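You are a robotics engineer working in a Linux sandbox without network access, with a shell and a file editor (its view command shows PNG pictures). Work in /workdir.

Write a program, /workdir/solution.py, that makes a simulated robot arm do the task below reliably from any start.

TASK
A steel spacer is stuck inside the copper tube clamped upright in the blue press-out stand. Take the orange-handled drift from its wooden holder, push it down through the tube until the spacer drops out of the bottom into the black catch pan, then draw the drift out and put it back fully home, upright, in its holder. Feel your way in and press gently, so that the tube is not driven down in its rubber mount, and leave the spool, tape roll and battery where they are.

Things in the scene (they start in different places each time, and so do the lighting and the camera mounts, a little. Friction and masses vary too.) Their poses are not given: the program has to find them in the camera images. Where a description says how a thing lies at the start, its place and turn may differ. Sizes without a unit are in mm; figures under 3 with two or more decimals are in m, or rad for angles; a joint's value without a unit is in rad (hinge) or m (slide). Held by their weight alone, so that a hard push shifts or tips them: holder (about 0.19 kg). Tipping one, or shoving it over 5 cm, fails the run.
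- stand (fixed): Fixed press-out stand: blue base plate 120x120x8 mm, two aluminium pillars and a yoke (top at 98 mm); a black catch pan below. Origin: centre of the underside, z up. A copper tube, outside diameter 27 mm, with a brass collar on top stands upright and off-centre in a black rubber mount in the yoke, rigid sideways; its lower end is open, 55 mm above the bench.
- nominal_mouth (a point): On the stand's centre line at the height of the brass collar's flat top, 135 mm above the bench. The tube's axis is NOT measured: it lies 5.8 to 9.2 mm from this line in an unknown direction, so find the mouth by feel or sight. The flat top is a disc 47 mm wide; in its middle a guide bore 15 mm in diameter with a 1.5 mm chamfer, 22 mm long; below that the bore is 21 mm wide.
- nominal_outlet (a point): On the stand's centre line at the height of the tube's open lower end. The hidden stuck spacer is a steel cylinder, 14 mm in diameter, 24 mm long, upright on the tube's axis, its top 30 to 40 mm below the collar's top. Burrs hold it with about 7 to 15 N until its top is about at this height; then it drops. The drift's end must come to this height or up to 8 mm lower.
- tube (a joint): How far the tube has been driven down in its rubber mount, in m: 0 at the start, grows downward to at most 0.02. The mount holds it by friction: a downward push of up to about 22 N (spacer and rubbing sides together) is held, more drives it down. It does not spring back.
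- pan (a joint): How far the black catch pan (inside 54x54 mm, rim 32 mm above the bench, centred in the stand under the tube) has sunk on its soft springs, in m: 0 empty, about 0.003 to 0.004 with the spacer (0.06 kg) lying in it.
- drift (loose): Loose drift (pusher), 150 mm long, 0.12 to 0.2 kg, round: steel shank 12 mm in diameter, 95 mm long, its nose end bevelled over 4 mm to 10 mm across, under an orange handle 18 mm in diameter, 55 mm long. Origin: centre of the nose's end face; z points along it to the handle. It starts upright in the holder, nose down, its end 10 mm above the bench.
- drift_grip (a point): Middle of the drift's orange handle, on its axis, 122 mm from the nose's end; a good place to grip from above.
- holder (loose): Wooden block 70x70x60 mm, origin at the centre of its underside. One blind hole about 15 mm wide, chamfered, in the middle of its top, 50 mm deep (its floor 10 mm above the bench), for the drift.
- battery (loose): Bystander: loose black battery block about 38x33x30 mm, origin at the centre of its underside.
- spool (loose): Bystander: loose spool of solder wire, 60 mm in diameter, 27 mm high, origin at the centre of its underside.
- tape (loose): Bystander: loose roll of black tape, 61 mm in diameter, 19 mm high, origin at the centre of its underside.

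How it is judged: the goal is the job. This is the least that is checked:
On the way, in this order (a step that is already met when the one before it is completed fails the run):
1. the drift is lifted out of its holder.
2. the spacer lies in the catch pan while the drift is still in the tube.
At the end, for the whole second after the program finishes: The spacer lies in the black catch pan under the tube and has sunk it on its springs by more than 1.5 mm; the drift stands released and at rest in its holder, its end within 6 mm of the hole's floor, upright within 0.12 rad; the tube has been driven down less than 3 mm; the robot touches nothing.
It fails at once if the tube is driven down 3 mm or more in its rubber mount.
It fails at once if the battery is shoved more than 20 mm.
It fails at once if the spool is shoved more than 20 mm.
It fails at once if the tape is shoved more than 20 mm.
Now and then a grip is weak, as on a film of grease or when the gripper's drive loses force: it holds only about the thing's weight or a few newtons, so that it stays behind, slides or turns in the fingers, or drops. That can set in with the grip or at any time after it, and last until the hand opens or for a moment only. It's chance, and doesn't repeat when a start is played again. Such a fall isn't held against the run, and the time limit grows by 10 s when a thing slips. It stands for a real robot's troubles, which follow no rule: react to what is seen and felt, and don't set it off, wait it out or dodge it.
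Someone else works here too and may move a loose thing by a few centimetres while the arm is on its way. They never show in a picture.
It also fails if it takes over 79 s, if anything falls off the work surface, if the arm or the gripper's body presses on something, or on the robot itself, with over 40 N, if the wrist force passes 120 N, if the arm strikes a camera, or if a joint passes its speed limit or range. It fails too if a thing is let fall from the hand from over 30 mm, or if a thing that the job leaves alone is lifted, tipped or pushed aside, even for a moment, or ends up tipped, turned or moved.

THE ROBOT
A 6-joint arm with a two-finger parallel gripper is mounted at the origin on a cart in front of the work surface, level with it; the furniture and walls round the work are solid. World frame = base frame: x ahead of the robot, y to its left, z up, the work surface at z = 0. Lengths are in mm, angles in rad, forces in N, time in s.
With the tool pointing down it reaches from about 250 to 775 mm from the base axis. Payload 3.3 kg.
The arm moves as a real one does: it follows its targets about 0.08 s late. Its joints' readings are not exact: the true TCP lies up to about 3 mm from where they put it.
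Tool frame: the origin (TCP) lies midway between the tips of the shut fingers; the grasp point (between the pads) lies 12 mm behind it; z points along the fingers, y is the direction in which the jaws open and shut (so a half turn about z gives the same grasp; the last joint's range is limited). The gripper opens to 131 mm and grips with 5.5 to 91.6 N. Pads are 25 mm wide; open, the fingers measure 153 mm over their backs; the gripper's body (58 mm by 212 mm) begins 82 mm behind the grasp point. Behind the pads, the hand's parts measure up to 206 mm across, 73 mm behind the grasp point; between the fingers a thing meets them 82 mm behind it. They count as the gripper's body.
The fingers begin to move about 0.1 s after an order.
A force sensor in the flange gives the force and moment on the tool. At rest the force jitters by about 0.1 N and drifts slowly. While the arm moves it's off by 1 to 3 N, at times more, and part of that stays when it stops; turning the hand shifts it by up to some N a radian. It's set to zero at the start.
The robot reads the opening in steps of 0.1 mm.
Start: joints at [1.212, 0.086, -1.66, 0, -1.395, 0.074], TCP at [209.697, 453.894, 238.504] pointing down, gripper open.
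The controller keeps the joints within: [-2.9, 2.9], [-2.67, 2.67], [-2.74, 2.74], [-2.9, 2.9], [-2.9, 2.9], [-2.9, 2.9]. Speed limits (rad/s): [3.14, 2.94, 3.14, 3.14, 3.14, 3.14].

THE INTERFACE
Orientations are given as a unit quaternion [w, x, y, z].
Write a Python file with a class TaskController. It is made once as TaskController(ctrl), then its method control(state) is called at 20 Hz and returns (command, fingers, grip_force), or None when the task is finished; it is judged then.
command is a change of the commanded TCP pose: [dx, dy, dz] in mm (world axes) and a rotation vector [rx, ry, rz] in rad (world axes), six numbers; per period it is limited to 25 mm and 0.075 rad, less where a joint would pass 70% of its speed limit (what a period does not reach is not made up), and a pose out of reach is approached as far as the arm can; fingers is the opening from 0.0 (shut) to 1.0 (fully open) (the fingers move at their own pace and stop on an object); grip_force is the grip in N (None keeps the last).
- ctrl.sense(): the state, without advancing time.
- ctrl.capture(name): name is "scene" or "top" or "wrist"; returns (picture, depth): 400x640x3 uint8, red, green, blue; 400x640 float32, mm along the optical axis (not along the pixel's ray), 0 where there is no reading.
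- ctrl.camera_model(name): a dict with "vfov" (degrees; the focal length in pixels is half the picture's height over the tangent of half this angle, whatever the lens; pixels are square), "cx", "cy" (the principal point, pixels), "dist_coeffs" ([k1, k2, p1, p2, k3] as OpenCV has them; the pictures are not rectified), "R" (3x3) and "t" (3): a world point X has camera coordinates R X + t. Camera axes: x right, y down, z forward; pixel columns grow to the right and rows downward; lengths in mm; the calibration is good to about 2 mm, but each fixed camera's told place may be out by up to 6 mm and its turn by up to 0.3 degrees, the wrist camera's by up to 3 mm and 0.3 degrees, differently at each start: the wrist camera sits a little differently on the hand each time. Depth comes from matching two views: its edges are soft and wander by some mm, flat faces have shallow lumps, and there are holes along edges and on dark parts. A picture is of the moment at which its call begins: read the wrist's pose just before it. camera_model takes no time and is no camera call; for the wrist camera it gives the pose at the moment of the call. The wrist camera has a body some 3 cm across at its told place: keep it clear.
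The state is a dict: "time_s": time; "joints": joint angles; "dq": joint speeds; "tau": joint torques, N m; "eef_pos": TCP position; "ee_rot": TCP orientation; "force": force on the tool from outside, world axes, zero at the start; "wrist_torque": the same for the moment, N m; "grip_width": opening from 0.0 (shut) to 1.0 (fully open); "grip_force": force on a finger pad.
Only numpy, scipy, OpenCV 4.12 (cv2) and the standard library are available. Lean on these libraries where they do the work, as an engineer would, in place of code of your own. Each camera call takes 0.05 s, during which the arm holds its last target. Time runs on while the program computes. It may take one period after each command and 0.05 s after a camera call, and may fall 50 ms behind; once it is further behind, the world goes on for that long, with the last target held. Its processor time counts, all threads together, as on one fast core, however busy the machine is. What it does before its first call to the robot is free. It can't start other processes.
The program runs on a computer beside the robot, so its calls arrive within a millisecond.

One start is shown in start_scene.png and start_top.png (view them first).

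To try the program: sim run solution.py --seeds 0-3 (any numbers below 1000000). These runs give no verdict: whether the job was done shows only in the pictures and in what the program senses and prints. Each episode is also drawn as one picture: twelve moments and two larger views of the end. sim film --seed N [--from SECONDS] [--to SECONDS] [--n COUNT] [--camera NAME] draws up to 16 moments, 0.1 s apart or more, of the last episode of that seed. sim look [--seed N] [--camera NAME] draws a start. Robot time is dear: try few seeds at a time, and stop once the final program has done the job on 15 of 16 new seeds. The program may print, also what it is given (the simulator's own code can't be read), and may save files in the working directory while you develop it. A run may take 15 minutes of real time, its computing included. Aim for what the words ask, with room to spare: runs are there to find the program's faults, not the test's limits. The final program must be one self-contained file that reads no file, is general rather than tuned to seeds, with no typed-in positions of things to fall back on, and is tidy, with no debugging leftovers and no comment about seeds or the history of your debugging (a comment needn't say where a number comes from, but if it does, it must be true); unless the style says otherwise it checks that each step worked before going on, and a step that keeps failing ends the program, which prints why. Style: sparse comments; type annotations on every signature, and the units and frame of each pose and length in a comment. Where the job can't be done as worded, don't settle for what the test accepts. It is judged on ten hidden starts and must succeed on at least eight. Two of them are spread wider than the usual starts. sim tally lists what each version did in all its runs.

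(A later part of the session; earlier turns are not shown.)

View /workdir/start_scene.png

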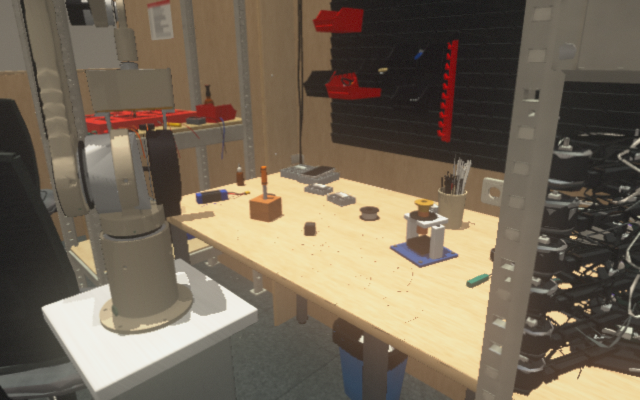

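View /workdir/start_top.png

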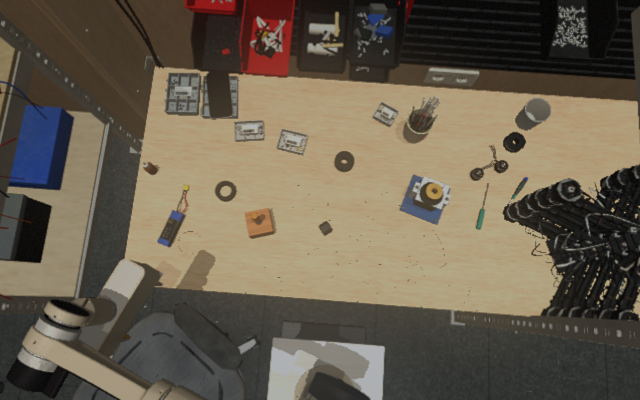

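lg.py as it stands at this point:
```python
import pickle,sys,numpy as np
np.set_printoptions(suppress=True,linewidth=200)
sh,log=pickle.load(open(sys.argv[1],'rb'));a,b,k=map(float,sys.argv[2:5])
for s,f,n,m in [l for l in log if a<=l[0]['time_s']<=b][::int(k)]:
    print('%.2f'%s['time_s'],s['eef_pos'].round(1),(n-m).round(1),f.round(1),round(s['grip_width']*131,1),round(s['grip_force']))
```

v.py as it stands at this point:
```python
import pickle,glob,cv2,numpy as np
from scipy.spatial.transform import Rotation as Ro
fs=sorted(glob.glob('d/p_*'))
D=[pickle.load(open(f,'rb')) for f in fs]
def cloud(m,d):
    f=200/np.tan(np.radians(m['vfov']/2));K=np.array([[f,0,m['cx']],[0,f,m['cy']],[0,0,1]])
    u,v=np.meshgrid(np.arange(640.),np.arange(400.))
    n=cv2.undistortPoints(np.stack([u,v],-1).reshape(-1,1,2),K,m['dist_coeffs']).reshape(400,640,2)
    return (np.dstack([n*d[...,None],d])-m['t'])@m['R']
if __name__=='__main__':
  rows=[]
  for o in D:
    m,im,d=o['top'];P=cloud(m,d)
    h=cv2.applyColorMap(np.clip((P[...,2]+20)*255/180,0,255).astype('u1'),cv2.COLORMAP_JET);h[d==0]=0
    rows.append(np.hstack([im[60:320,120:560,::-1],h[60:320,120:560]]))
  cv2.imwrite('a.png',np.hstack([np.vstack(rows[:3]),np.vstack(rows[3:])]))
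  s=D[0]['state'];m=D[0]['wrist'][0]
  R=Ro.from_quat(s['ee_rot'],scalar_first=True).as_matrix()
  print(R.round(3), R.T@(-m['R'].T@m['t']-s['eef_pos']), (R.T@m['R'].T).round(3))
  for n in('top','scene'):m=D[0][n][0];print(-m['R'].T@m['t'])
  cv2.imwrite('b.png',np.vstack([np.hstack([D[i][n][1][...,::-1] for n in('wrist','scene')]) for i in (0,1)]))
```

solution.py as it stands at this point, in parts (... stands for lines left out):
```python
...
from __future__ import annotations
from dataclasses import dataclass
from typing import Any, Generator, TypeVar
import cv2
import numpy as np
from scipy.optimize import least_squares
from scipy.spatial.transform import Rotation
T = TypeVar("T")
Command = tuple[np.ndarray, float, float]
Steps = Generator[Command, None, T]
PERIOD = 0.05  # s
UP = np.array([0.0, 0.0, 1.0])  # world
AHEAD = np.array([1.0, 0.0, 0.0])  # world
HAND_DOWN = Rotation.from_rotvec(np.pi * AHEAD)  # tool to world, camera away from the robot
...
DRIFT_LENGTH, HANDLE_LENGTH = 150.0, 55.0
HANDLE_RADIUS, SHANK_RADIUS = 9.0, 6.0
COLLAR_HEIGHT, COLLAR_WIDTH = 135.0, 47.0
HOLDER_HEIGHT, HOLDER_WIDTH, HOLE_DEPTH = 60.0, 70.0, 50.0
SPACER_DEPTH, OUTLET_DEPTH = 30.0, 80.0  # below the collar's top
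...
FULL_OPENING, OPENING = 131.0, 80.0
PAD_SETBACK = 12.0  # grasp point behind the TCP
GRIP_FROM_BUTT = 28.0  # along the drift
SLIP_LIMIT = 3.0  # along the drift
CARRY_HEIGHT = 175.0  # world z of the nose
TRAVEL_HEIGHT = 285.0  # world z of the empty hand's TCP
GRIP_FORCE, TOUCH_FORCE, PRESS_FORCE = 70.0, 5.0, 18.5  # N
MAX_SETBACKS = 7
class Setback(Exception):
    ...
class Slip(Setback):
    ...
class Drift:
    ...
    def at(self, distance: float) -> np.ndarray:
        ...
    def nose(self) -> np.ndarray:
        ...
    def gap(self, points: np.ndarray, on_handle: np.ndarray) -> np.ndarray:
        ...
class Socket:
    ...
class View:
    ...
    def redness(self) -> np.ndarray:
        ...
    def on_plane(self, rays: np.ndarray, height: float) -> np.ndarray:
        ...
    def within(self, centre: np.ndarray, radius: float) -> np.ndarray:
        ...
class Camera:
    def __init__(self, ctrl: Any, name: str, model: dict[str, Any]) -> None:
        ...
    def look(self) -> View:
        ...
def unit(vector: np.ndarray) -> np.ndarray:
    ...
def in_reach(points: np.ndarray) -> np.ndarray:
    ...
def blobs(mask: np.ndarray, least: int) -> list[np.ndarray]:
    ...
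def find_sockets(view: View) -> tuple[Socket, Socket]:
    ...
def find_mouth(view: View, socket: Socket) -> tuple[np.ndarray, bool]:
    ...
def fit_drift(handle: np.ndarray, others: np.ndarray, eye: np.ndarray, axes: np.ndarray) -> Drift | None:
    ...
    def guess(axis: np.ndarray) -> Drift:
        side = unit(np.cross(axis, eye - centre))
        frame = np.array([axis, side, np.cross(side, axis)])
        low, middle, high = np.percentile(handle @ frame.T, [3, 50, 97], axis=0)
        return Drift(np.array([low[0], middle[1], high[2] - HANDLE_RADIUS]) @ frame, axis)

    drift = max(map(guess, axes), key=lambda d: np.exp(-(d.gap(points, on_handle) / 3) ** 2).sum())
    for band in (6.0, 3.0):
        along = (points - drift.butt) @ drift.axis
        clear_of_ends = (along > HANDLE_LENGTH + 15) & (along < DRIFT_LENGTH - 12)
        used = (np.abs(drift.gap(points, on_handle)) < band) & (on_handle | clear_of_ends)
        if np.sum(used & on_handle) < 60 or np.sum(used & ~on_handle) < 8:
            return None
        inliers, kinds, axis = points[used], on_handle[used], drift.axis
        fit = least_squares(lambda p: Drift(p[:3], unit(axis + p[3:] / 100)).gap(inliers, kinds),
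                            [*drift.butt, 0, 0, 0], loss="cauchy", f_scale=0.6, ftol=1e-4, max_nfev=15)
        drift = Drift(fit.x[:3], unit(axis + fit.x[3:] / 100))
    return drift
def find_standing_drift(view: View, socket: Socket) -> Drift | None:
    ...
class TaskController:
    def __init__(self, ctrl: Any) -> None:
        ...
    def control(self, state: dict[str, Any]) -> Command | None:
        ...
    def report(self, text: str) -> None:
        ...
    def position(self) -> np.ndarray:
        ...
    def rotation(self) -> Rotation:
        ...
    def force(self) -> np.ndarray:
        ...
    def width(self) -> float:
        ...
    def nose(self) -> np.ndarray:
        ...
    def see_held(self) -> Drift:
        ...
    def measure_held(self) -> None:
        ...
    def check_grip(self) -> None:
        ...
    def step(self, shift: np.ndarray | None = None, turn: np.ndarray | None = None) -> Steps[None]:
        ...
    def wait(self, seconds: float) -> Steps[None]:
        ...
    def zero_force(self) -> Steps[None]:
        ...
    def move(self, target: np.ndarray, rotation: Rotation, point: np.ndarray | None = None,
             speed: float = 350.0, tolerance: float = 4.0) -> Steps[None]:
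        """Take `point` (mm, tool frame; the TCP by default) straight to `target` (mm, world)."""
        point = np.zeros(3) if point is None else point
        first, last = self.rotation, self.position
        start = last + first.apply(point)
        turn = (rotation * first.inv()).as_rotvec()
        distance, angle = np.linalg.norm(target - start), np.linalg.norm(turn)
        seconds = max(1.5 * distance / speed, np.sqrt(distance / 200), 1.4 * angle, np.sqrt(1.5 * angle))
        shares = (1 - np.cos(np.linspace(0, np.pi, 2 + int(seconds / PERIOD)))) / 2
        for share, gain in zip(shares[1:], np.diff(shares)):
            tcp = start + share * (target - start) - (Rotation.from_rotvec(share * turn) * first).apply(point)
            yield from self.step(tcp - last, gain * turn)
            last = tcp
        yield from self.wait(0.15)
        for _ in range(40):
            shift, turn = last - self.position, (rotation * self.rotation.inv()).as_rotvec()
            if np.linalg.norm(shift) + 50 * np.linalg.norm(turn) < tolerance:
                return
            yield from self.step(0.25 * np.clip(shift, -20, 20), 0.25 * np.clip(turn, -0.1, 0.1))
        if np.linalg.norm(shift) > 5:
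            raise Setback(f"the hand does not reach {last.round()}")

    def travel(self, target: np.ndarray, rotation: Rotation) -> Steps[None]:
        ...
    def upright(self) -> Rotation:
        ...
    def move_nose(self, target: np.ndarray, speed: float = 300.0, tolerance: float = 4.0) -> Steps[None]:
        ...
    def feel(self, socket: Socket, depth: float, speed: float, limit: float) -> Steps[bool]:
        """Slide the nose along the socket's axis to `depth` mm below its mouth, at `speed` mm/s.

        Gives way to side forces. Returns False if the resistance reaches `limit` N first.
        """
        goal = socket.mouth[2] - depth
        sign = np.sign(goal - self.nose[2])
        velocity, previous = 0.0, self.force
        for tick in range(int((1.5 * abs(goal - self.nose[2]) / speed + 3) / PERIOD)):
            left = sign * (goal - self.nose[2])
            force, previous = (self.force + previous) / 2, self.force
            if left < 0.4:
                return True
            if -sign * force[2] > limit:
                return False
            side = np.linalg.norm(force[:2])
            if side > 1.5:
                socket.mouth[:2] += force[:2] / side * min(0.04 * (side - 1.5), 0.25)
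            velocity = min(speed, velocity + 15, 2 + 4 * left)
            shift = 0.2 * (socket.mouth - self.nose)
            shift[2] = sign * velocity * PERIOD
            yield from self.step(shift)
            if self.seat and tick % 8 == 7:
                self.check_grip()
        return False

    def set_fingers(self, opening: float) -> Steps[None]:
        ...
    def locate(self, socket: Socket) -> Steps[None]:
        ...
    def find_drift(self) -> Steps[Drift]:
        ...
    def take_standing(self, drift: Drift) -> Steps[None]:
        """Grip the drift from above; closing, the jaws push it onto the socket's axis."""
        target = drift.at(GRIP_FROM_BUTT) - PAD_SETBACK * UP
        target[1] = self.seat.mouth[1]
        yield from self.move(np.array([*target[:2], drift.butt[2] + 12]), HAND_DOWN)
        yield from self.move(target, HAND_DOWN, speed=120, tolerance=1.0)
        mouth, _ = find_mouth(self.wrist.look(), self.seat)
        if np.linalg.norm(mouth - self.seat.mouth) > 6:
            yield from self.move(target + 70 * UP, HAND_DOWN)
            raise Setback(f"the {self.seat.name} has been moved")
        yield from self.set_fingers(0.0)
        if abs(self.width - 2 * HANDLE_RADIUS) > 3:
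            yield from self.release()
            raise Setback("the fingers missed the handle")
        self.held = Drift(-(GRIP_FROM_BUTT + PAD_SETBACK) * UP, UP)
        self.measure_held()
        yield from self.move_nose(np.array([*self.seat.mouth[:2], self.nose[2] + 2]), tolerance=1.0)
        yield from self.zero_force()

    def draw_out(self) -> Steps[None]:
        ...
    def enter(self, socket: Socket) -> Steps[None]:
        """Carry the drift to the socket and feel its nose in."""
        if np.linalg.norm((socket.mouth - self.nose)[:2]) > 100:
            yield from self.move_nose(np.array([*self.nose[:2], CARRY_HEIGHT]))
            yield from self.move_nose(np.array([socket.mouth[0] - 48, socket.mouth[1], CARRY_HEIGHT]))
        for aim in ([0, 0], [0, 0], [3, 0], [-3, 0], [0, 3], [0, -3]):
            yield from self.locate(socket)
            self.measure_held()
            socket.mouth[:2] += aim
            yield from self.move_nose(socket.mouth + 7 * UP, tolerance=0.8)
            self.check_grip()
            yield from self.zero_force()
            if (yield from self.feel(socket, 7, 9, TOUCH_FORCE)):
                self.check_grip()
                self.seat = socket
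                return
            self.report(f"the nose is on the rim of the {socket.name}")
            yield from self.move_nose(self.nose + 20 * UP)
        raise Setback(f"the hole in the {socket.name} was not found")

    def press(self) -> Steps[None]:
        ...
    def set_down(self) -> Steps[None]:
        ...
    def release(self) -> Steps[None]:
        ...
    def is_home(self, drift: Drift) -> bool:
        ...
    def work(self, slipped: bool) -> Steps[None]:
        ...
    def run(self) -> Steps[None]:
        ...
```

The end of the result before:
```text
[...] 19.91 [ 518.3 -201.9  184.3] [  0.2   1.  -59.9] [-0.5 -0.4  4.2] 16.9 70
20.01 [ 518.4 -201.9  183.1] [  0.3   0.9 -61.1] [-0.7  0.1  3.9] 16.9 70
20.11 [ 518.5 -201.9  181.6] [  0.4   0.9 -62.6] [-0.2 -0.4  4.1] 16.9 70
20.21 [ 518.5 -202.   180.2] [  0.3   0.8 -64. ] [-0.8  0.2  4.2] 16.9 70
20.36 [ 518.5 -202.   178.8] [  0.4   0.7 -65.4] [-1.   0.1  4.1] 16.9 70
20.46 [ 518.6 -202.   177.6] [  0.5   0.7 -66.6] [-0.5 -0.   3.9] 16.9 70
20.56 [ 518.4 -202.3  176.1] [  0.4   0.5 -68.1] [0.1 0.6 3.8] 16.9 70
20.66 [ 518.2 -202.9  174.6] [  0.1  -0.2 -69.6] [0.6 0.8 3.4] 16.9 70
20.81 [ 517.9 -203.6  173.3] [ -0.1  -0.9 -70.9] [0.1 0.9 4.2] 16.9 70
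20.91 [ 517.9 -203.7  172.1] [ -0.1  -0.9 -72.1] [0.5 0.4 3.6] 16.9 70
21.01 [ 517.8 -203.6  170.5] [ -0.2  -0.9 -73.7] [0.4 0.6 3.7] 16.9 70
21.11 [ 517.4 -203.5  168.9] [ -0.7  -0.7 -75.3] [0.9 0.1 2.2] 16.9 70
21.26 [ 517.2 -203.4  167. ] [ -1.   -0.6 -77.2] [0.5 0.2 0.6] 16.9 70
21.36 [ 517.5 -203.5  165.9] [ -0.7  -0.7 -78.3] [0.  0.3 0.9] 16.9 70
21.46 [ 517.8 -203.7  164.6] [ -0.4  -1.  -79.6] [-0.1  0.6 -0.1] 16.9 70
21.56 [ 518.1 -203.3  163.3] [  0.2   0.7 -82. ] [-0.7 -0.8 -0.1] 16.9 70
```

```bash
cd /workdir; python3 lg.py d/r_562_244.pkl 18 23 4; cat > shots.py <<'E'
import pickle,sys,numpy as np,cv2
sh,log=pickle.load(open(sys.argv[1],'rb'));a,b=map(float,sys.argv[2:4]);full=len(sys.argv)>4
S=[s for s in sh if a<=s[0]['time_s']<=b]
if len(S)>12:S=[S[i] for i in np.linspace(0,len(S)-1,12).astype(int)]
ims=[]
for s in S:
    im=cv2.resize(s[2][:,:,::-1],(480,300)) if full else cv2.resize(s[2][130:310,190:390,::-1],None,fx=2,fy=2)
    cv2.putText(im,'%.2f'%s[0]['time_s'],(5,20),0,.7,(0,0,255),2);ims.append(im)
while len(ims)%4:ims.append(ims[0]*0)
cv2.imwrite('a.png',np.vstack([np.hstack(ims[i:i+4]) for i in range(0,len(ims),4)]))
E
python3 shots.py d/r_526_-203.pkl 11.7 21.62; sim film --seed 0 --from 20.4 --to 22.5 --n 8
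```

View /workdir/a.png

```text
18.02 [564.7 236.8 223.6] [  0.    0.8 -21.1] [0.2 0.1 0.5] 16.9 70
18.27 [564.3 236.6 219.1] [ -0.5   0.5 -25.6] [ 0.4 -0.4  0.6] 16.9 70
18.48 [564.7 236.8 217.4] [  0.    0.8 -27.3] [-0.1 -0.3  1.1] 16.9 70
18.68 [564.8 235.8 214.3] [  0.   -0.3 -30.4] [0.3 0.6 0.6] 16.9 70
18.93 [565.2 235.5 211.8] [  0.6  -0.6 -32.9] [0.2 2.4 1.3] 16.9 70
19.12 [564.9 235.4 209. ] [  0.3  -1.  -35.7] [-0.6  2.3  4.5] 16.9 70
19.38 [565.  235.4 206.5] [  0.4  -1.  -38.2] [0.  2.1 5.2] 16.9 70
19.57 [564.9 235.4 203.3] [  0.2  -1.2 -41.4] [0.4 2.1 5. ] 16.9 70
19.82 [564.5 236.3 200.5] [ -0.2  -0.5 -44.2] [ 0.8 -1.   4.6] 16.9 70
20.02 [564.3 237.3 197.5] [ -0.4   0.5 -47.2] [-0.1 -0.5  4.3] 16.9 70
20.27 [564.5 237.5 194.9] [ -0.1   0.7 -49.8] [-0.3 -0.5  4.7] 16.9 70
20.48 [564.5 237.4 192. ] [ -0.2   0.7 -52.7] [-0.1 -0.8  4.2] 16.9 70
20.73 [564.5 237.7 189.4] [ -0.1   1.  -55.3] [-0.3 -1.4  5.1] 16.9 70
20.93 [564.4 237.4 186.4] [ -0.3   0.8 -58.3] [-0.2 -0.3  4.4] 16.9 70
21.18 [565.  236.1 183.7] [  0.3  -0.4 -61. ] [0.3 0.6 4. ] 16.9 70
21.38 [564.9 235.9 180.8] [  0.3  -0.6 -63.9] [ 0.2 -0.   4.5] 16.9 70
21.62 [564.9 236.  178.1] [  0.2  -0.6 -66.6] [ 0.4 -0.   4.4] 16.9 70
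21.82 [564.9 235.9 175.1] [  0.2  -0.6 -69.6] [0.9 0.9 5. ] 16.9 70
22.07 [564.9 236.  172.5] [  0.2  -0.6 -72.2] [1.3 0.3 4.5] 16.9 70
22.27 [564.3 236.9 169.3] [ -0.5   0.3 -75.4] [ 1.5 -0.1  2.6] 16.9 70
22.52 [564.1 237.4 166.3] [ -0.8   0.7 -78.4] [-0.1 -0.5  1.1] 16.9 70
22.73 [564.7 237.7 163.7] [ -0.2   0.7 -82. ] [ 0.1 -0.1  0.9] 16.9 70
picture: /workdir/pics/part_0_0.png
```

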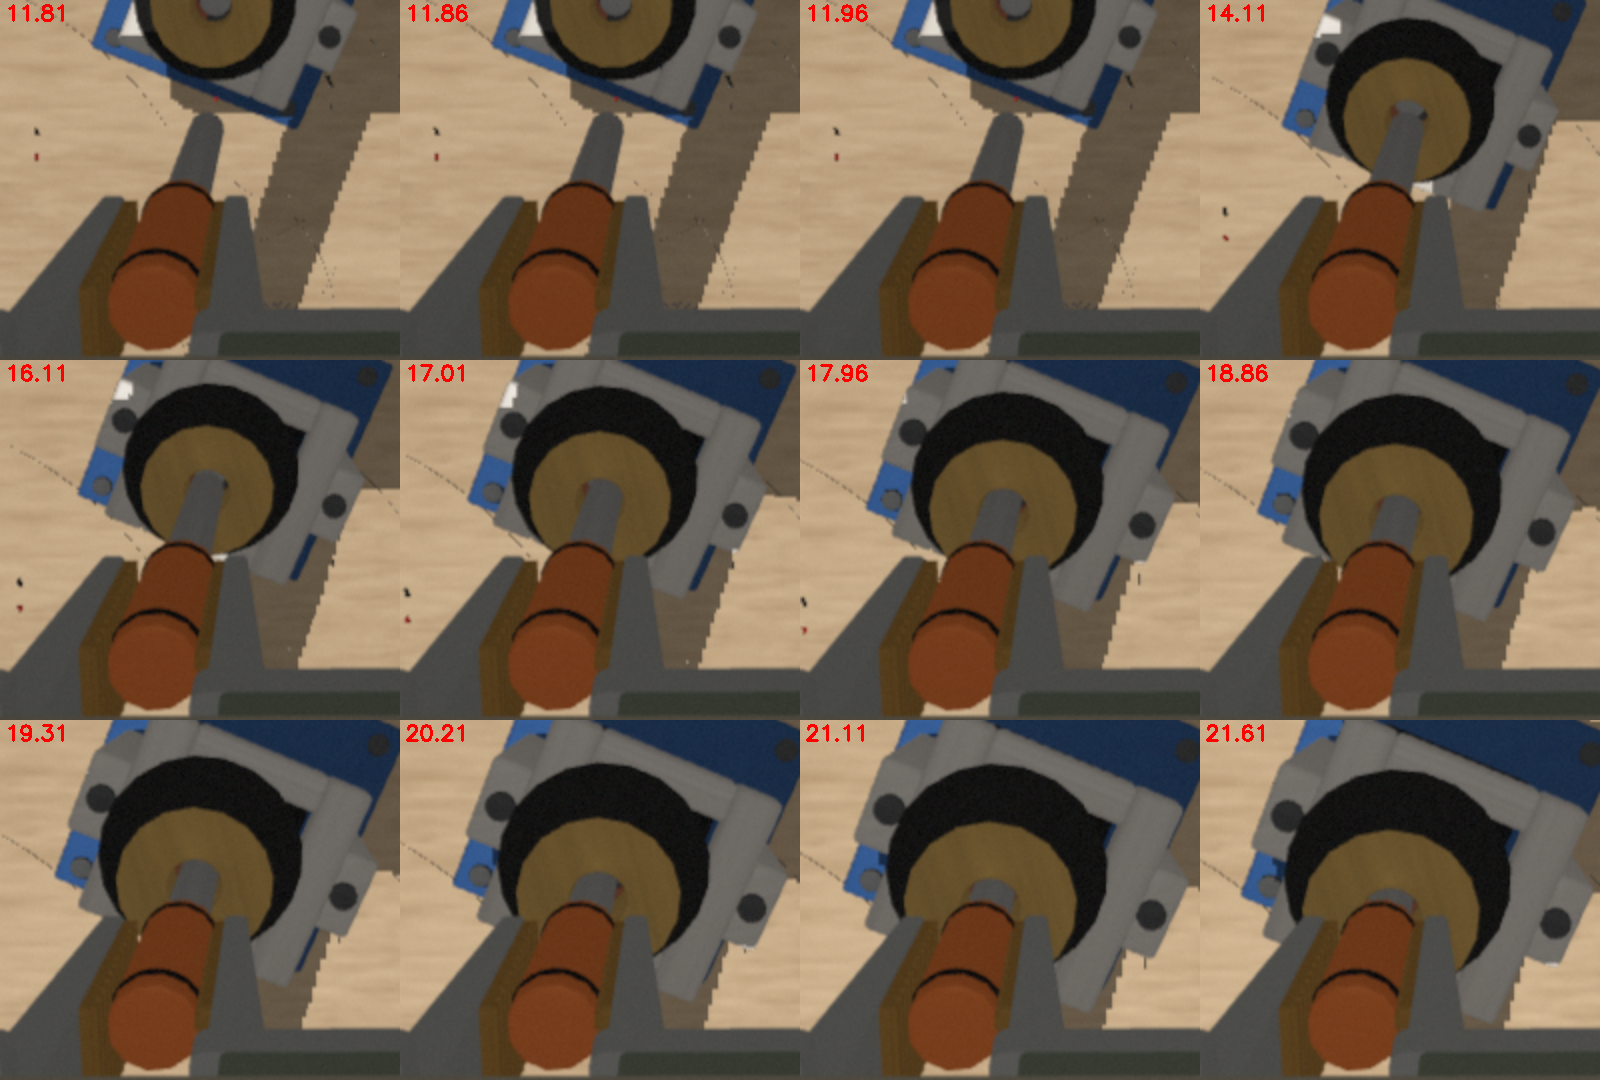

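```bash
cd /workdir; python3 -c "
import cv2;a=cv2.imread('pics/part_0_0.png');print(a.shape)
import pickle
"; sim film --seed 0 --from 17 --to 23 --n 4 --camera scene; ls pics
```

View /workdir/pics/part_0_0.png

```text
(900, 1200, 3)
picture: /workdir/pics/part_1_0.png
film_11_0.png
film_11_1.png
film_9_0.png
film_9_1.png
film_9_2.png
part_0_0.png
part_1_0.png
```

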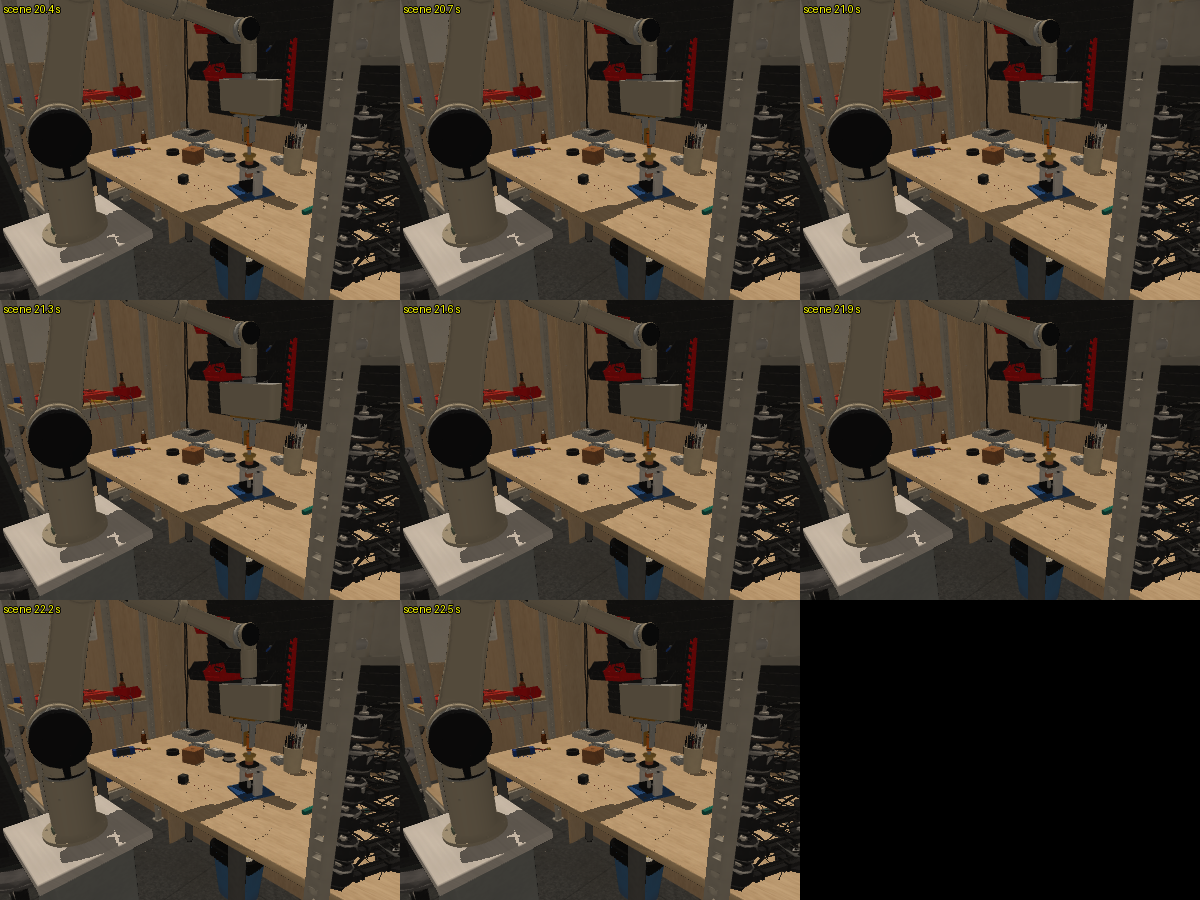

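```bash
cd /workdir; python3 - <<'E'
s=open('solution.py').read()
def rep(a,b):
    global s
    assert s.count(a)==1,a
    s=s.replace(a,b)
rep('''        if np.sum(used & on_handle) < 60 or np.sum(used & ~on_handle) < 8:
            return None
        inliers, kinds, axis = points[used], on_handle[used], drift.axis
        fit = least_squares(lambda p: Drift(p[:3], unit(axis + p[3:] / 100)).gap(inliers, kinds),
                            [*drift.butt, 0, 0, 0], loss="cauchy", f_scale=0.6, ftol=1e-4, max_nfev=15)
        drift = Drift(fit.x[:3], unit(axis + fit.x[3:] / 100))
''','''        shank_seen = np.sum(used & ~on_handle) >= 25
        if np.sum(used & on_handle) < 60 or (len(axes) > 1 and not shank_seen):
            return None
        inliers, kinds, axis = points[used], on_handle[used], drift.axis
        swing = np.linalg.svd(axis[None])[2][1:] * (0.01 if shank_seen else 0.0)
        fit = least_squares(lambda p: Drift(p[:3], unit(axis + p[3:] @ swing)).gap(inliers, kinds),
                            [*drift.butt, 0, 0], loss="cauchy", f_scale=0.6, ftol=1e-4, max_nfev=15)
        drift = Drift(fit.x[:3], unit(axis + fit.x[3:] @ swing))
''')
rep('''        for _ in range(40):
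            shift, turn = last - self.position, (rotation * self.rotation.inv()).as_rotvec()
            if np.linalg.norm(shift) + 50 * np.linalg.norm(turn) < tolerance:
                return
            yield from self.step(0.25 * np.clip(shift, -20, 20), 0.25 * np.clip(turn, -0.1, 0.1))
''','''        for _ in range(25):
            shift, turn = last - self.position, (rotation * self.rotation.inv()).as_rotvec()
            askew = np.linalg.norm(turn) > 0.015
            if np.linalg.norm(shift) < tolerance and not askew:
                return
            yield from self.step(0.15 * np.clip(shift, -30, 30), 0.2 * askew * np.clip(turn, -0.2, 0.2))
''')
rep('''            shift = 0.2 * (socket.mouth - self.nose)
''','''            error = socket.mouth - self.nose
            shift = 0.12 * (error - np.clip(error, -0.4, 0.4))
''')
s=s.replace('tolerance=1.0','tolerance=1.5').replace('socket.mouth + 7 * UP, tolerance=0.8','socket.mouth + 9 * UP, speed=100, tolerance=1.5')
rep('''        yield from self.move(np.array([*target[:2], drift.butt[2] + 12]), HAND_DOWN)
        yield from self.move(target, HAND_DOWN, speed=120, tolerance=1.5)
        mouth, _ = find_mouth(self.wrist.look(), self.seat)
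        if np.linalg.norm(mouth - self.seat.mouth) > 6:
            yield from self.move(target + 70 * UP, HAND_DOWN)
            raise Setback(f"the {self.seat.name} has been moved")
''','''        above = np.array([*target[:2], drift.butt[2] + 12])
        for stop, tolerance in ((above, 4.0), (target, 1.5)):
            yield from self.move(stop, HAND_DOWN, speed=120, tolerance=tolerance)
            if self.seat is self.holder and self.holder_moved():
                yield from self.move(above, HAND_DOWN)
                raise Setback("the holder has been moved")
''')
rep('''    # Motion
''','''    def holder_moved(self) -> bool:
        mouth, _ = find_mouth(self.wrist.look(), self.holder)
        return bool(np.linalg.norm(mouth - self.holder.mouth) > 5)

    # Motion
''')
open('solution.py','w').write(s)
E
cat >> devtail.py <<'E'
    def run(s):
        yield from super().run()
        if not INSPECT or s.held or s.state['time_s']>66: return
        m=s.tube.mouth.copy()
        yield from s.travel(m+[-68,22,100],HAND_DOWN);s.wrist.look()
        R=Rotation.from_rotvec([0,-.85,0])*Rotation.from_rotvec([0,0,0])*HAND_DOWN
        yield from s.move(m+[-150,15,10],R);s.wrist.look()
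        yield from s.move(m+[-130,15,-60],Rotation.from_rotvec([0,-.1,0])*R);s.wrist.look()
INSPECT=True
E
cat solution.py devtail.py > dev.py; rm d/r_*; sim run dev.py --seeds 2-5
```

```text
seed 2: stopped at 43.82 s: the program stopped with an error, or used up its computing time (43.82 s, 0.07 s of it while the program computed)
  peaks (forces smoothed over 0.04 s; joint_speed as a share of its limit): {'wrist_N': 4.0, 'joint_speed': 0.69}
  printed:
    Traceback (most recent call last):
      File "/workdir/dev.py", line 555, in control
        _pk.dump((s.shots,s.log),open(s.tag,'wb'))
        ~~~~~~~~^^^^^^^^^^^^^^^^^^^^^^^^^^^^^^^^^^
    OSError: [Errno 27] File too large
      3.4 s    locate holder [577.8 269.7  58.2] d=[-3.3  0.7 -1.8]
      5.8 s    held [  0.7   0.7 -39.3] [-0.013 -0.005  1.   ]
      7.7 s    feel holder -4 True at -3.8 Fz -1.5..0.8 side 1.3 gave [0. 0.]
      7.7 s  drift drawn out of the holder
     12.7 s  no clear view of the tube
     13.9 s    locate tube [ 620.7 -162.   132.9] d=[ 0.  -0.1  0.1]
     14.1 s    held [  0.4   0.8 -39.1] [-0.005 -0.005  1.   ]
     17.6 s    feel tube 7 True at 6.8 Fz -1.0..0.3 side 0.8 gave [0. 0.]
     18.6 s    feel tube 26 True at 25.7 Fz -0.8..0.3 side 0.9 gave [0. 0.]
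     23.4 s    feel tube 84 True at 83.9 Fz -0.8..4.3 side 1.2 gave [0. 0.]
     24.0 s  the nose is past the outlet and free: the spacer is out
     26.1 s    feel tube -4 True at -3.7 Fz -2.1..0.2 side 1.1 gave [0. 0.]
     26.1 s  drift drawn out of the tube
     29.9 s    locate holder [577.8 269.3  57.9] d=[ 0.1 -0.4 -0.3]
     30.1 s    held [  0.5   0.6 -38.9] [-0.01   0.003  1.   ]
     33.3 s    feel holder 7 True at 6.8 Fz -0.3..0.5 side 0.7 gave [0. 0.]
     33.4 s    held [  0.4   0.8 -39. ] [-0.007 -0.001  1.   ]
     34.9 s    feel holder 46 True at 45.8 Fz -0.6..1.2 side 1.2 gave [0. 0.]
     35.5 s    feel holder 52 False at 49.3 Fz -0.2..4.6 side 0.5 gave [0. 0.]
     37.9 s    locate holder [578.5 269.6  58. ] d=[0.7 0.3 0.2]
     37.9 s  done: the drift is home
    d/r_628_-160.pkl
seed 3: stopped at 50.57 s: the program stopped with an error, or used up its computing time (50.57 s, 0.12 s of it while the program computed)
  peaks (forces smoothed over 0.04 s; joint_speed as a share of its limit): {'wrist_N': 5.23, 'joint_speed': 0.7}
  printed:
    Traceback (most recent call last):
      File "/workdir/dev.py", line 555, in control
        _pk.dump((s.shots,s.log),open(s.tag,'wb'))
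        ~~~~~~~~^^^^^^^^^^^^^^^^^^^^^^^^^^^^^^^^^^
    OSError: [Errno 27] File too large
      4.7 s    locate holder [ 563.1 -134.9   61. ] d=[1.4 2.8 1. ]
      7.2 s    held [  0.2   0.5 -39.6] [-0.01  -0.013  1.   ]
      9.1 s  the drift slid -8 mm in the fingers
      9.2 s    held [  0.3   0.3 -39.5] [-0.018 -0.011  1.   ]
     11.0 s    feel holder 46 True at 45.9 Fz -0.3..1.5 side 1.0 gave [0. 0.]
     11.8 s    feel holder 52 False at 50.2 Fz -0.1..6.5 side 1.0 gave [0. 0.]
     14.2 s    locate holder [ 563.3 -134.8   61. ] d=[0.2 0.1 0. ]
     16.7 s    held [  0.1   0.7 -39.8] [-0.016 -0.016  1.   ]
     18.6 s    feel holder -4 True at -3.8 Fz -1.8..0.7 side 1.3 gave [0. 0.]
     18.6 s  drift drawn out of the holder
     21.8 s    locate tube [592.2 192.1 135.7] d=[0.2 4.2 0.7]
     22.0 s    held [  0.1   0.9 -37.2] [-0.019 -0.019  1.   ]
     25.1 s    feel tube 7 True at 6.8 Fz -0.1..1.2 side 2.0 gave [-0.  0.]
     26.1 s    feel tube 26 True at 26.0 Fz -0.4..1.2 side 2.0 gave [-0.  0.]
     30.9 s    feel tube 84 True at 83.7 Fz -0.1..4.4 side 1.8 gave [-0.  0.]
     31.5 s  the nose is past the outlet and free: the spacer is out
     33.6 s    feel tube -4 True at -3.6 Fz -1.9..0.8 side 3.6 gave [-0.4  0.6]
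     33.6 s  drift drawn out of the tube
     36.8 s    locate holder [ 564.1 -135.6   60.7] d=[ 0.8 -0.7 -0.3]
     37.0 s    held [  0.1   0.9 -37.2] [-0.017 -0.02   1.   ]
     40.2 s    feel holder 7 True at 6.6 Fz 0.0..1.0 side 1.0 gave [0. 0.]
     40.3 s    held [  0.1   0.3 -37.2] [-0.014 -0.011  1.   ]
     41.8 s    feel holder 46 True at 45.8 Fz -0.2..1.2 side 1.4 gave [0. 0.]
     42.5 s    feel holder 52 False at 49.9 Fz 0.1..7.2 side 1.0 gave [0. 0.]
     44.9 s    locate holder [ 564.6 -135.    61. ] d=[0.5 0.6 0.2]
     44.9 s  done: the drift is home
    d/r_591_187.pkl
seed 4: stopped at 38.96 s: the program stopped with an error, or used up its computing time (38.96 s, 0.06 s of it while the program computed)
  peaks (forces smoothed over 0.04 s; joint_speed as a share of its limit): {'wrist_N': 11.66, 'joint_speed': 0.7}
  printed:
    Traceback (most recent call last):
      File "/workdir/dev.py", line 555, in control
        _pk.dump((s.shots,s.log),open(s.tag,'wb'))
        ~~~~~~~~^^^^^^^^^^^^^^^^^^^^^^^^^^^^^^^^^^
    OSError: [Errno 27] File too large
      3.8 s    locate holder [599.8 146.7  57.4] d=[ 8.5  1.2 -2.6]
      6.3 s    held [  0.9   0.5 -40.2] [-0.002 -0.009  1.   ]
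      8.4 s    feel holder -4 True at -3.8 Fz -0.9..0.4 side 1.5 gave [0. 0.]
      8.4 s  drift drawn out of the holder
     11.7 s    locate tube [ 643.2 -103.3  132.3] d=[ 7.3 -3.4 -2.7]
     11.9 s    held [  0.9   1.  -49.8] [-0.003 -0.014  1.   ]
     15.2 s    feel tube 7 True at 6.7 Fz -0.6..0.6 side 0.8 gave [0. 0.]
     15.2 s  the drift slid 10 mm in the fingers
     16.0 s    locate tube [ 642.9 -103.8  132.3] d=[-0.3 -0.5  0.1]
     16.2 s    held [ -1.1   0.4 -40. ] [ 0.082 -0.006  0.997]
     17.2 s  the drift slid -6 mm in the fingers
     18.5 s    locate tube [ 643.  -104.3  132.4] d=[ 0.  -0.5  0. ]
     18.7 s    held [ -1.    0.5 -39.9] [ 0.082 -0.006  0.997]
     21.9 s    feel tube 7 True at 6.9 Fz -0.1..0.8 side 0.7 gave [0. 0.]
     22.9 s    feel tube 26 True at 25.7 Fz -0.4..0.8 side 1.0 gave [0. 0.]
     23.8 s  the drift slid -7 mm in the fingers
     23.9 s    held [ -1.    0.5 -40. ] [ 0.082 -0.007  0.997]
     25.7 s  the drift slid -6 mm in the fingers
     25.9 s    held [ -0.9   0.7 -39.9] [ 0.079 -0.016  0.997]
     27.7 s  the drift slid -8 mm in the fingers
     27.8 s    held [ -1.7   0.6 -40. ] [ 0.104 -0.016  0.994]
     28.7 s    feel tube 91 True at 90.7 Fz -0.1..1.4 side 4.6 gave [0.4 0.2]
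     29.6 s    feel tube 97 False at 96.1 Fz 0.6..12.6 side 5.3 gave [1.7 1.5]
     33.5 s  no clear view of the tube
     35.4 s  no clear view of the tube
     35.4 s  giving up: the steps above keep failing
    d/r_635_-99.pkl
seed 5: stopped at 22.51 s: the program stopped with an error, or used up its computing time (22.51 s, 0.06 s of it while the program computed)
  peaks (forces smoothed over 0.04 s; joint_speed as a share of its limit): {'wrist_N': 3.02, 'joint_speed': 0.31}
  printed:
    Traceback (most recent call last):
      File "/workdir/dev.py", line 555, in control
        _pk.dump((s.shots,s.log),open(s.tag,'wb'))
        ~~~~~~~~^^^^^^^^^^^^^^^^^^^^^^^^^^^^^^^^^^
    OSError: [Errno 27] File too large
      4.9 s    locate holder [ 535.3 -222.2   58.6] d=[ 7.5 -3.  -1.4]
      7.4 s    held [  0.7   0.9 -39.6] [-0.005 -0.     1.   ]
      9.4 s    feel holder -4 True at -3.8 Fz -1.3..0.6 side 1.1 gave [0. 0.]
      9.4 s  drift drawn out of the holder
     13.6 s    locate tube [499.6 220.  133. ] d=[ 0.2 -1.2 -2. ]
     13.8 s    held [  0.9   1.4 -39.7] [-0.011 -0.013  1.   ]
     17.1 s    feel tube 7 True at 6.8 Fz -1.1..0.5 side 1.1 gave [0. 0.]
     18.0 s  the drift slid -6 mm in the fingers
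     18.1 s    held [  0.7   0.9 -39.8] [-0.007 -0.005  1.   ]
     18.6 s  the drift slid -3 mm in the fingers
     18.7 s    held [  0.7   1.1 -39.8] [-0.006 -0.012  1.   ]
     20.1 s  the drift slid -4 mm in the fingers
     20.2 s    held [  0.7   1.  -39.8] [-0.003 -0.006  1.   ]
     20.7 s  the drift slid -6 mm in the fingers
     20.8 s    held [  0.5   1.  -39.7] [-0.004 -0.006  1.   ]
     21.3 s  the drift slid -8 mm in the fingers
     21.4 s    held [  0.7   1.2 -39.7] [-0.008 -0.009  1.   ]
     21.9 s  the drift slid -6 mm in the fingers
     22.0 s    held [  0.6   0.8 -39.7] [-0.002  0.006  1.   ]
     22.5 s  the drift slid -9 mm in the fingers
     22.5 s  giving up: the steps above keep failing
    d/r_499_221.pkl
seed 2 drawn, picture: /workdir/pics/film_15_2.png
seed 3 drawn, picture: /workdir/pics/film_15_3.png
seed 4 drawn, picture: /workdir/pics/film_15_4.png
seed 5 drawn, picture: /workdir/pics/film_15_5.png
4 run
```

```bash
cd /workdir; rm d/r_*; python3 - <<'E'
s=open('devtail.py').read()
s=s.replace("_pk.dump((s.shots,s.log),open(s.tag,'wb'))","""_pk.dump(s.log,open(s.tag,'wb'))
            for i in range(0,len(s.shots),10): _pk.dump([(a,b,c,d.astype('f4'),e) for a,b,c,d,e in s.shots[i:i+10]],open(s.tag+'.%03d'%i,'wb'))""")
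open('devtail.py','w').write(s)
open('ld.py','w').write('''import pickle,glob
def ld(f): return sum([pickle.load(open(g,'rb')) for g in sorted(glob.glob(f+'.*'))],[]),pickle.load(open(f,'rb'))
''')
for f in('lg.py','shots.py'):
    t=open(f).read().replace("pickle.load(open(sys.argv[1],'rb'))","ld(sys.argv[1])");open(f,'w').write('from ld import ld\n'+t)
E
df -h . | tail -1; cat solution.py devtail.py > dev.py; sim run dev.py --seeds 5 | tail -25
```

```text
/dev/vda        252G  2.1G   80G   3% /
      9.2 s  the drift slid 5 mm in the fingers
      9.3 s    held [  1.2   1.3 -29.2] [-0.024 -0.006  1.   ]
      9.5 s    feel holder 46 True at 45.7 Fz 0.4..0.7 side 0.4 gave [0. 0.]
      9.9 s  the drift slid -8 mm in the fingers
     10.1 s    held [  1.    1.8 -38.8] [-0.018 -0.015  1.   ]
     10.5 s    feel holder 46 True at 45.9 Fz -0.3..0.4 side 1.1 gave [0. 0.]
     11.3 s    feel holder 52 True at 51.8 Fz -0.1..0.7 side 1.1 gave [0. 0.]
     13.8 s    locate holder [ 535.3 -221.9   58.6] d=[-0.   0.4  0. ]
     16.7 s    held [  0.3   1.  -47.3] [-0.006 -0.003  1.   ]
     17.7 s  the drift slid 7 mm in the fingers
     17.9 s    held [  0.7   1.6 -46. ] [-0.007 -0.012  1.   ]
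     18.3 s  the drift slid 6 mm in the fingers
     18.5 s    held [  0.4   0.9 -39.8] [-0.009 -0.006  1.   ]
     18.9 s    feel holder 46 True at 46.1 Fz -0.3..0.5 side 0.6 gave [0. 0.]
     19.5 s    feel holder 52 False at 50.1 Fz -0.1..5.5 side 0.5 gave [0. 0.]
     21.9 s    locate holder [ 536.2 -222.2   58.7] d=[ 0.9 -0.3  0. ]
     25.0 s    held [  0.4   0.9 -40.3] [-0.006 -0.004  1.   ]
     26.9 s  the drift slid -5 mm in the fingers
     27.0 s    held [  0.7   1.5 -40.3] [-0.012 -0.015  1.   ]
     28.7 s    feel holder 46 True at 45.6 Fz -0.4..1.2 side 1.7 gave [-0.  0.]
     29.1 s  the drift slid -5 mm in the fingers
     29.1 s  giving up: the steps above keep failing
    d/r_499_221.pkl
seed 5 drawn, picture: /workdir/pics/film_16_5.png
1 run
```

```bash
cd /workdir; cat > off.py <<'E'
from ld import ld
import sys,numpy as np,cv2,solution as S
np.set_printoptions(suppress=True,linewidth=200)
class Fake:
    def __init__(s,sh): s.sh=sh
    def sense(s): return s.sh[0]
    def camera_model(s,n): return s.sh[1]
    def capture(s,n): return s.sh[2],s.sh[3]
def mk(sh):
    f=Fake(sh);return f,S.TaskController(f)
if __name__=='__main__':
    sh,log=ld(sys.argv[1]);f,c=mk(sh[1]);ims=[]
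    for s in sh[1:]:
        if s[0]['grip_width']>.2: continue
        f.sh=s;c.state=s[0];v=c.wrist.look()
        if len(ims)<8:
            r=cv2.applyColorMap(np.clip((v.redness-.8)*200,0,255).astype('u1'),cv2.COLORMAP_JET);r2=s[2][...,::-1].copy();r2[v.redness>1.4]=(0,255,0)
            ims.append(cv2.resize(np.vstack([x[180:330,210:330] for x in(s[2][...,::-1],r,r2)]),None,fx=1.7,fy=1.7))
    cv2.imwrite('a.png',np.hstack(ims))
E
python3 off.py d/r_499_221.pkl; python3 lg.py d/r_499_221.pkl 7 11 2
```

View /workdir/a.png

```text
7.01 [ 534.5 -222.1  118.8] [-535.3  222.2  -58.6] [ 2.2 -0.9  0.2] 54.7 0
7.11 [ 534.5 -222.1  118.8] [-535.3  222.2  -58.6] [ 2.2 -0.9  0. ] 31.7 0
7.21 [ 534.5 -222.1  118.8] [-535.3  222.2  -58.6] [ 2.  -0.7  0.3] 16.9 70
7.31 [ 534.6 -222.1  118.8] [ -0.7  -0.8 -50.1] [ 2.2 -0.9  0.2] 16.9 70
7.56 [ 534.6 -222.1  118.9] [ -0.7  -0.9 -50. ] [ 2.3 -1.  -1.5] 17.6 13
7.66 [ 535.  -222.2  120.7] [  0.2  -1.1 -48.2] [ 2.  -0.6 -1.1] 17.6 13
7.76 [ 535.4 -222.4  122. ] [  0.7  -1.3 -46.9] [ 2.1 -0.5 -1.2] 17.6 13
7.86 [ 535.4 -222.4  122.1] [  0.8  -1.4 -46.8] [ 1.9 -0.6  0.4] 17.6 13
7.96 [ 535.4 -222.   121.7] [  0.9  -0.9 -47.2] [ 1.7 -0.7  1. ] 17.6 13
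8.06 [ 535.  -221.4  121.3] [  0.4  -0.3 -47.6] [ 2.2 -0.7  1.2] 17.6 13
8.16 [ 534.9 -221.3  121.2] [  0.3  -0.1 -47.8] [-0.2 -0.2  0. ] 17.6 13
8.26 [ 534.9 -221.2  121.2] [  0.4   0.  -47.7] [-0.1  0.5 -1.9] 17.6 13
8.36 [ 534.8 -220.9  122.5] [  0.3   0.3 -46.4] [ 1.2 -0.  -2.6] 17.6 13
8.46 [ 532.8 -220.2  127.2] [ -2.2   1.2 -41.7] [-0.2  0.9 -3.7] 17.6 13
8.56 [ 534.1 -220.6  135. ] [ -0.6   1.5 -41.7] [ 0.4  0.1 -1.8] 17.6 13
8.86 [ 535.9 -221.2  141.3] [ -0.8   1.6 -41.7] [-0.4  0.1 -1.9] 17.6 13
8.96 [ 535.9 -221.3  141.3] [ -0.8   1.6 -41.7] [-0.4  0.2 -1.1] 17.6 13
9.06 [ 536.7 -221.5  140.4] [  0.1   1.2 -42.6] [-0.2  0.4  0.5] 17.6 13
9.16 [ 537.  -221.6  137.6] [ -0.9   0.5 -45.1] [-0.3  0.3  0.5] 17.6 13
9.46 [ 536.1 -221.3  134. ] [ -0.8   0.5 -45.4] [-0.1  0.4  0.7] 17.6 13
9.56 [ 536.1 -221.3  133.3] [ -0.7   0.5 -46. ] [-0.  -0.   0.7] 17.6 13
9.66 [ 536.1 -221.3  132.4] [ -0.7   0.5 -47. ] [0.  0.  0.9] 17.6 13
9.76 [ 536.1 -221.3  131.4] [ -0.8   0.5 -47.9] [0.1 0.3 0.6] 17.6 13
9.86 [ 536.1 -221.4  130.6] [ -0.8   0.4 -48.8] [0.1 0.4 0.5] 17.6 13
10.16 [ 535.9 -222.   129.5] [ -0.4   0.7 -40.3] [ 0.1  0.5 -0.3] 17.6 13
10.26 [ 536.3 -222.3  128.5] [  0.1   0.4 -41.2] [0.1 0.2 0.1] 17.6 13
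10.36 [ 536.  -222.3  125.9] [ -0.2   0.5 -43.8] [-0.2  0.7  0.2] 17.6 13
10.46 [ 535.7 -222.2  123.8] [ -0.7   0.6 -45.9] [-0.4  1.  -0.1] 17.6 13
10.56 [ 535.8 -222.3  123.2] [ -0.5   0.5 -46.6] [-0.1  0.8  0.3] 17.6 13
10.66 [ 536.1 -222.4  122.7] [ -0.2   0.4 -47. ] [-0.   0.7  0. ] 17.6 13
10.76 [ 536.1 -222.4  122. ] [ -0.2   0.4 -47.8] [0.2 0.8 0.5] 17.6 13
10.86 [ 536.1 -222.4  121.1] [ -0.2   0.4 -48.6] [-0.1  1.   0.2] 17.6 13
```

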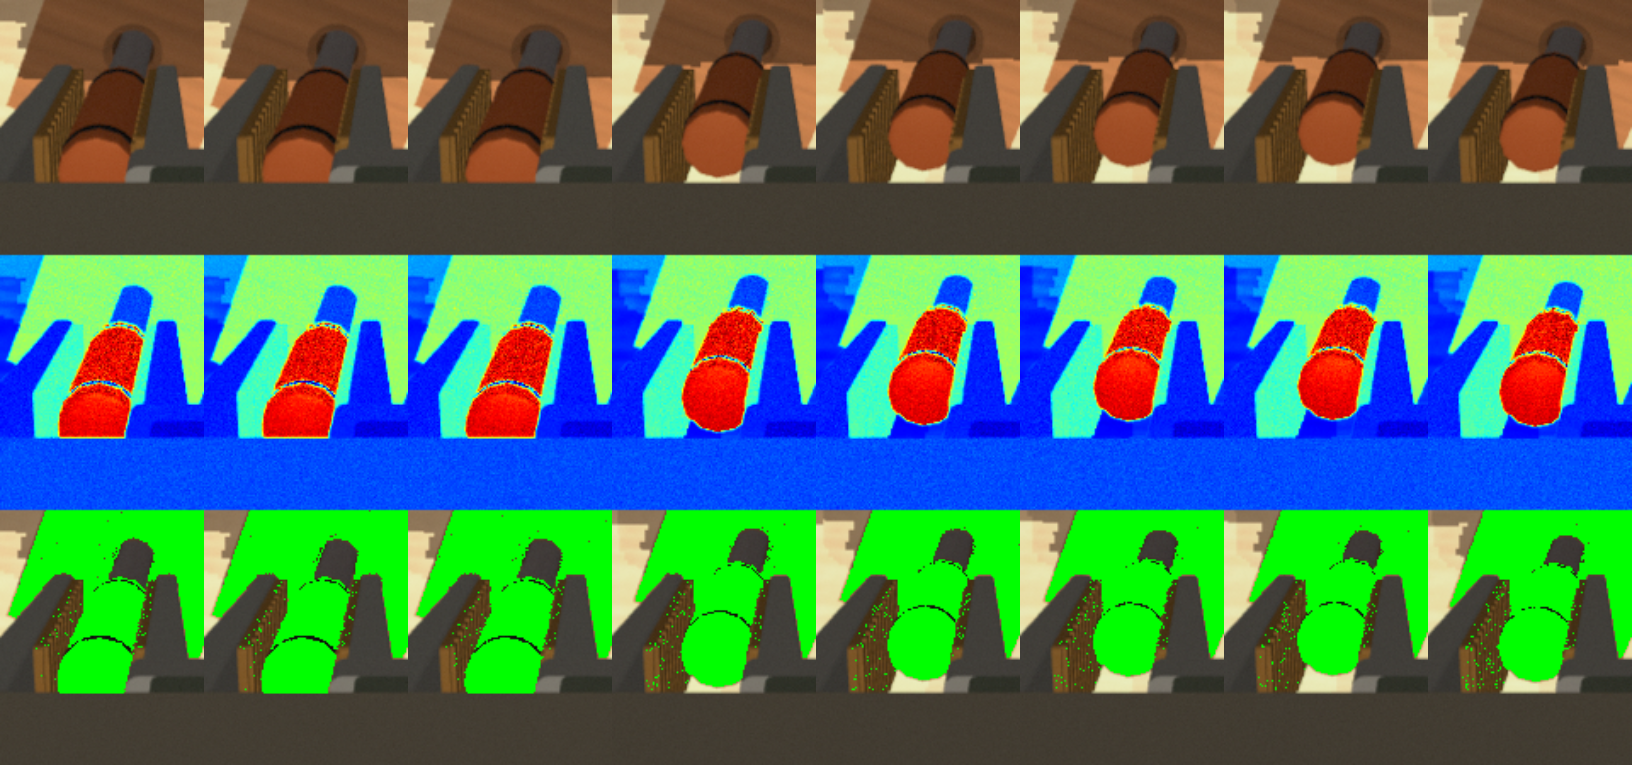

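```bash
cd /workdir; cat > kin.py <<'E'
import pickle,glob,numpy as np
from scipy.spatial.transform import Rotation as R
from ld import ld
L=[s for f in glob.glob('d/q_*') for s,p in pickle.load(open(f,'rb'))[1]][::5]
A=[];b=[];e=[]
for s in L:
    q=s['joints'];Z=np.array([0,0,1.])
    r1=R.from_euler('ZY',q[:2]);r2=R.from_euler('ZY',[q[0],q[1]-q[2]]);r3=r2*R.from_euler('ZYZ',[q[3],-q[4],q[5]])
    A.append(np.c_[Z,r1.apply(Z),r2.apply(Z),r3.apply(Z),R.from_euler('Z',q[0]).apply([0,1,0]),R.from_euler('Z',q[0]).apply([1,0,0])]);b.append(s['eef_pos'])
    e.append((r3.inv()*R.from_quat(s['ee_rot'],scalar_first=True)).as_rotvec())
A=np.vstack(A);b=np.hstack(b);x=np.linalg.lstsq(A,b)[0];print(x,abs(A@x-b).max());print(np.array(e)[::30].round(3));print(np.array([s['joints'] for s in L])[::30].round(2))
E
python3 kin.py; cat > t1.py <<'E'
from off import *
import pickle,glob
from scipy.optimize import least_squares as ls
def spy(*a,**k):
    r=ls(*a,**k);print('   x0',np.round(a[1],1),'fit',r.x.round(1),'inl',(abs(r.fun)<1.5).mean().round(2));return r
S.least_squares=spy
for f in glob.glob('d/q_*'):
    out,_=pickle.load(open(f,'rb'));fk,c=mk(out[0]);h,t=S.find_sockets(c.top.look());fk,c=mk(out[1])
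    for i,k in((1,h),(2,h),(3,h),(10,h),(7,t)):
        fk.sh=out[i];print(f,i,k.name,S.find_mouth(c.wrist.look(),k))
E
python3 t1.py
```

```text
[ 2.78877174e+02  3.91757161e+02  4.72155513e+02  3.48183472e+02
 -3.69600159e+01  4.66228264e-02] 0.03141154110335265
[[-0.     0.     3.142]
 [-0.     0.     3.142]
 [ 0.    -0.     3.142]
 [ 0.    -0.     3.142]
 [ 0.     0.     3.142]
 [ 0.    -0.     3.142]
 [-0.    -0.     3.142]
 [ 0.     0.     3.142]
 [-0.    -0.     3.142]]
[[ 1.21  0.09 -1.66  0.   -1.4   0.07]
 [ 0.32  0.4  -1.38 -0.   -1.36  0.32]
 [ 0.34  0.25 -1.4   0.   -1.5   0.34]
 [ 0.92  0.11 -1.61  0.   -1.42  0.2 ]
 [ 0.43  0.39 -1.22 -0.   -1.53  0.43]
 [ 0.52  0.4  -1.37 -0.   -1.38  0.51]
 [ 0.68 -0.17 -1.88  0.   -1.43 -0.  ]
 [-0.17  0.25 -1.39  0.   -1.5  -0.17]
 [-0.19  0.17 -1.57 -0.   -1.39 -0.18]]
   x0 [593.6 159.   34.2] fit [593.9 158.6  32.7] inl 0.91
d/q_525_-203.pkl 1 holder (array([593.88904975, 158.60142621,  60.51522827]), True)
   x0 [594.1 158.5  35. ] fit [594.6 158.7  33.3] inl 0.65
d/q_525_-203.pkl 2 holder (array([594.58298452, 158.67644677,  60.71226501]), True)
   x0 [594.8 157.3  34.9] fit [594.9 157.3  33.6] inl 0.69
d/q_525_-203.pkl 3 holder (array([594.89575657, 157.30848633,  60.6350708 ]), True)
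   x0 [593.5 157.3  34.6] fit [593.7 157.9  32.8] inl 0.81
d/q_525_-203.pkl 10 holder (array([593.70184249, 157.91707099,  60.45672607]), True)
   x0 [ 518.3 -204.8   21.7] fit [ 518.5 -204.1   21.5] inl 0.95
d/q_525_-203.pkl 7 tube (array([ 518.50740954, -204.14895774,  135.16236877]), True)
   x0 [578.2 270.2  35. ] fit [577.6 270.   32.9] inl 0.62
d/q_629_-159.pkl 1 holder (array([577.56847775, 269.97002342,  57.98654175]), True)
   x0 [578.  269.1  35.3] fit [579.  269.2  32.9] inl 0.66
d/q_629_-159.pkl 2 holder (array([578.99602774, 269.18698144,  58.30252075]), True)
   x0 [578.6 269.4  35.9] fit [578.6 269.4  33.7] inl 0.63
d/q_629_-159.pkl 3 holder (array([578.58378438, 269.38214499,  58.51309967]), True)
   x0 [577.8 269.9  35.2] fit [578.  269.7  33.4] inl 0.82
d/q_629_-159.pkl 10 holder (array([577.98619085, 269.66271562,  58.1620636 ]), True)
   x0 [ 620.5 -162.5   21.4] fit [ 620.9 -162.    21.1] inl 0.98
d/q_629_-159.pkl 7 tube (array([ 620.90492953, -161.98473178,  132.98733521]), True)
   x0 [ 552.  -132.2   33.8] fit [ 552.9 -131.9   32.3] inl 0.87
d/q_561_243.pkl 1 holder (array([ 552.9334233 , -131.87905248,   60.58676147]), True)
   x0 [ 553.5 -132.2   34.8] fit [ 554.1 -132.    33.1] inl 0.69
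d/q_561_243.pkl 2 holder (array([ 554.12637719, -132.00396859,   60.56930542]), True)
   x0 [ 554.1 -132.9   35. ] fit [ 554.4 -132.8   33.6] inl 0.68
d/q_561_243.pkl 3 holder (array([ 554.40796483, -132.79222821,   60.54040527]), True)
   x0 [ 553.9 -131.6   34.3] fit [ 554.5 -131.8   32.9] inl 0.87
d/q_561_243.pkl 10 holder (array([ 554.54621609, -131.76338704,   60.58447266]), True)
   x0 [565.  238.4  21.7] fit [564.8 238.3  21.2] inl 1.0
d/q_561_243.pkl 7 tube (array([564.75907497, 238.26029627, 135.3180542 ]), True)
```

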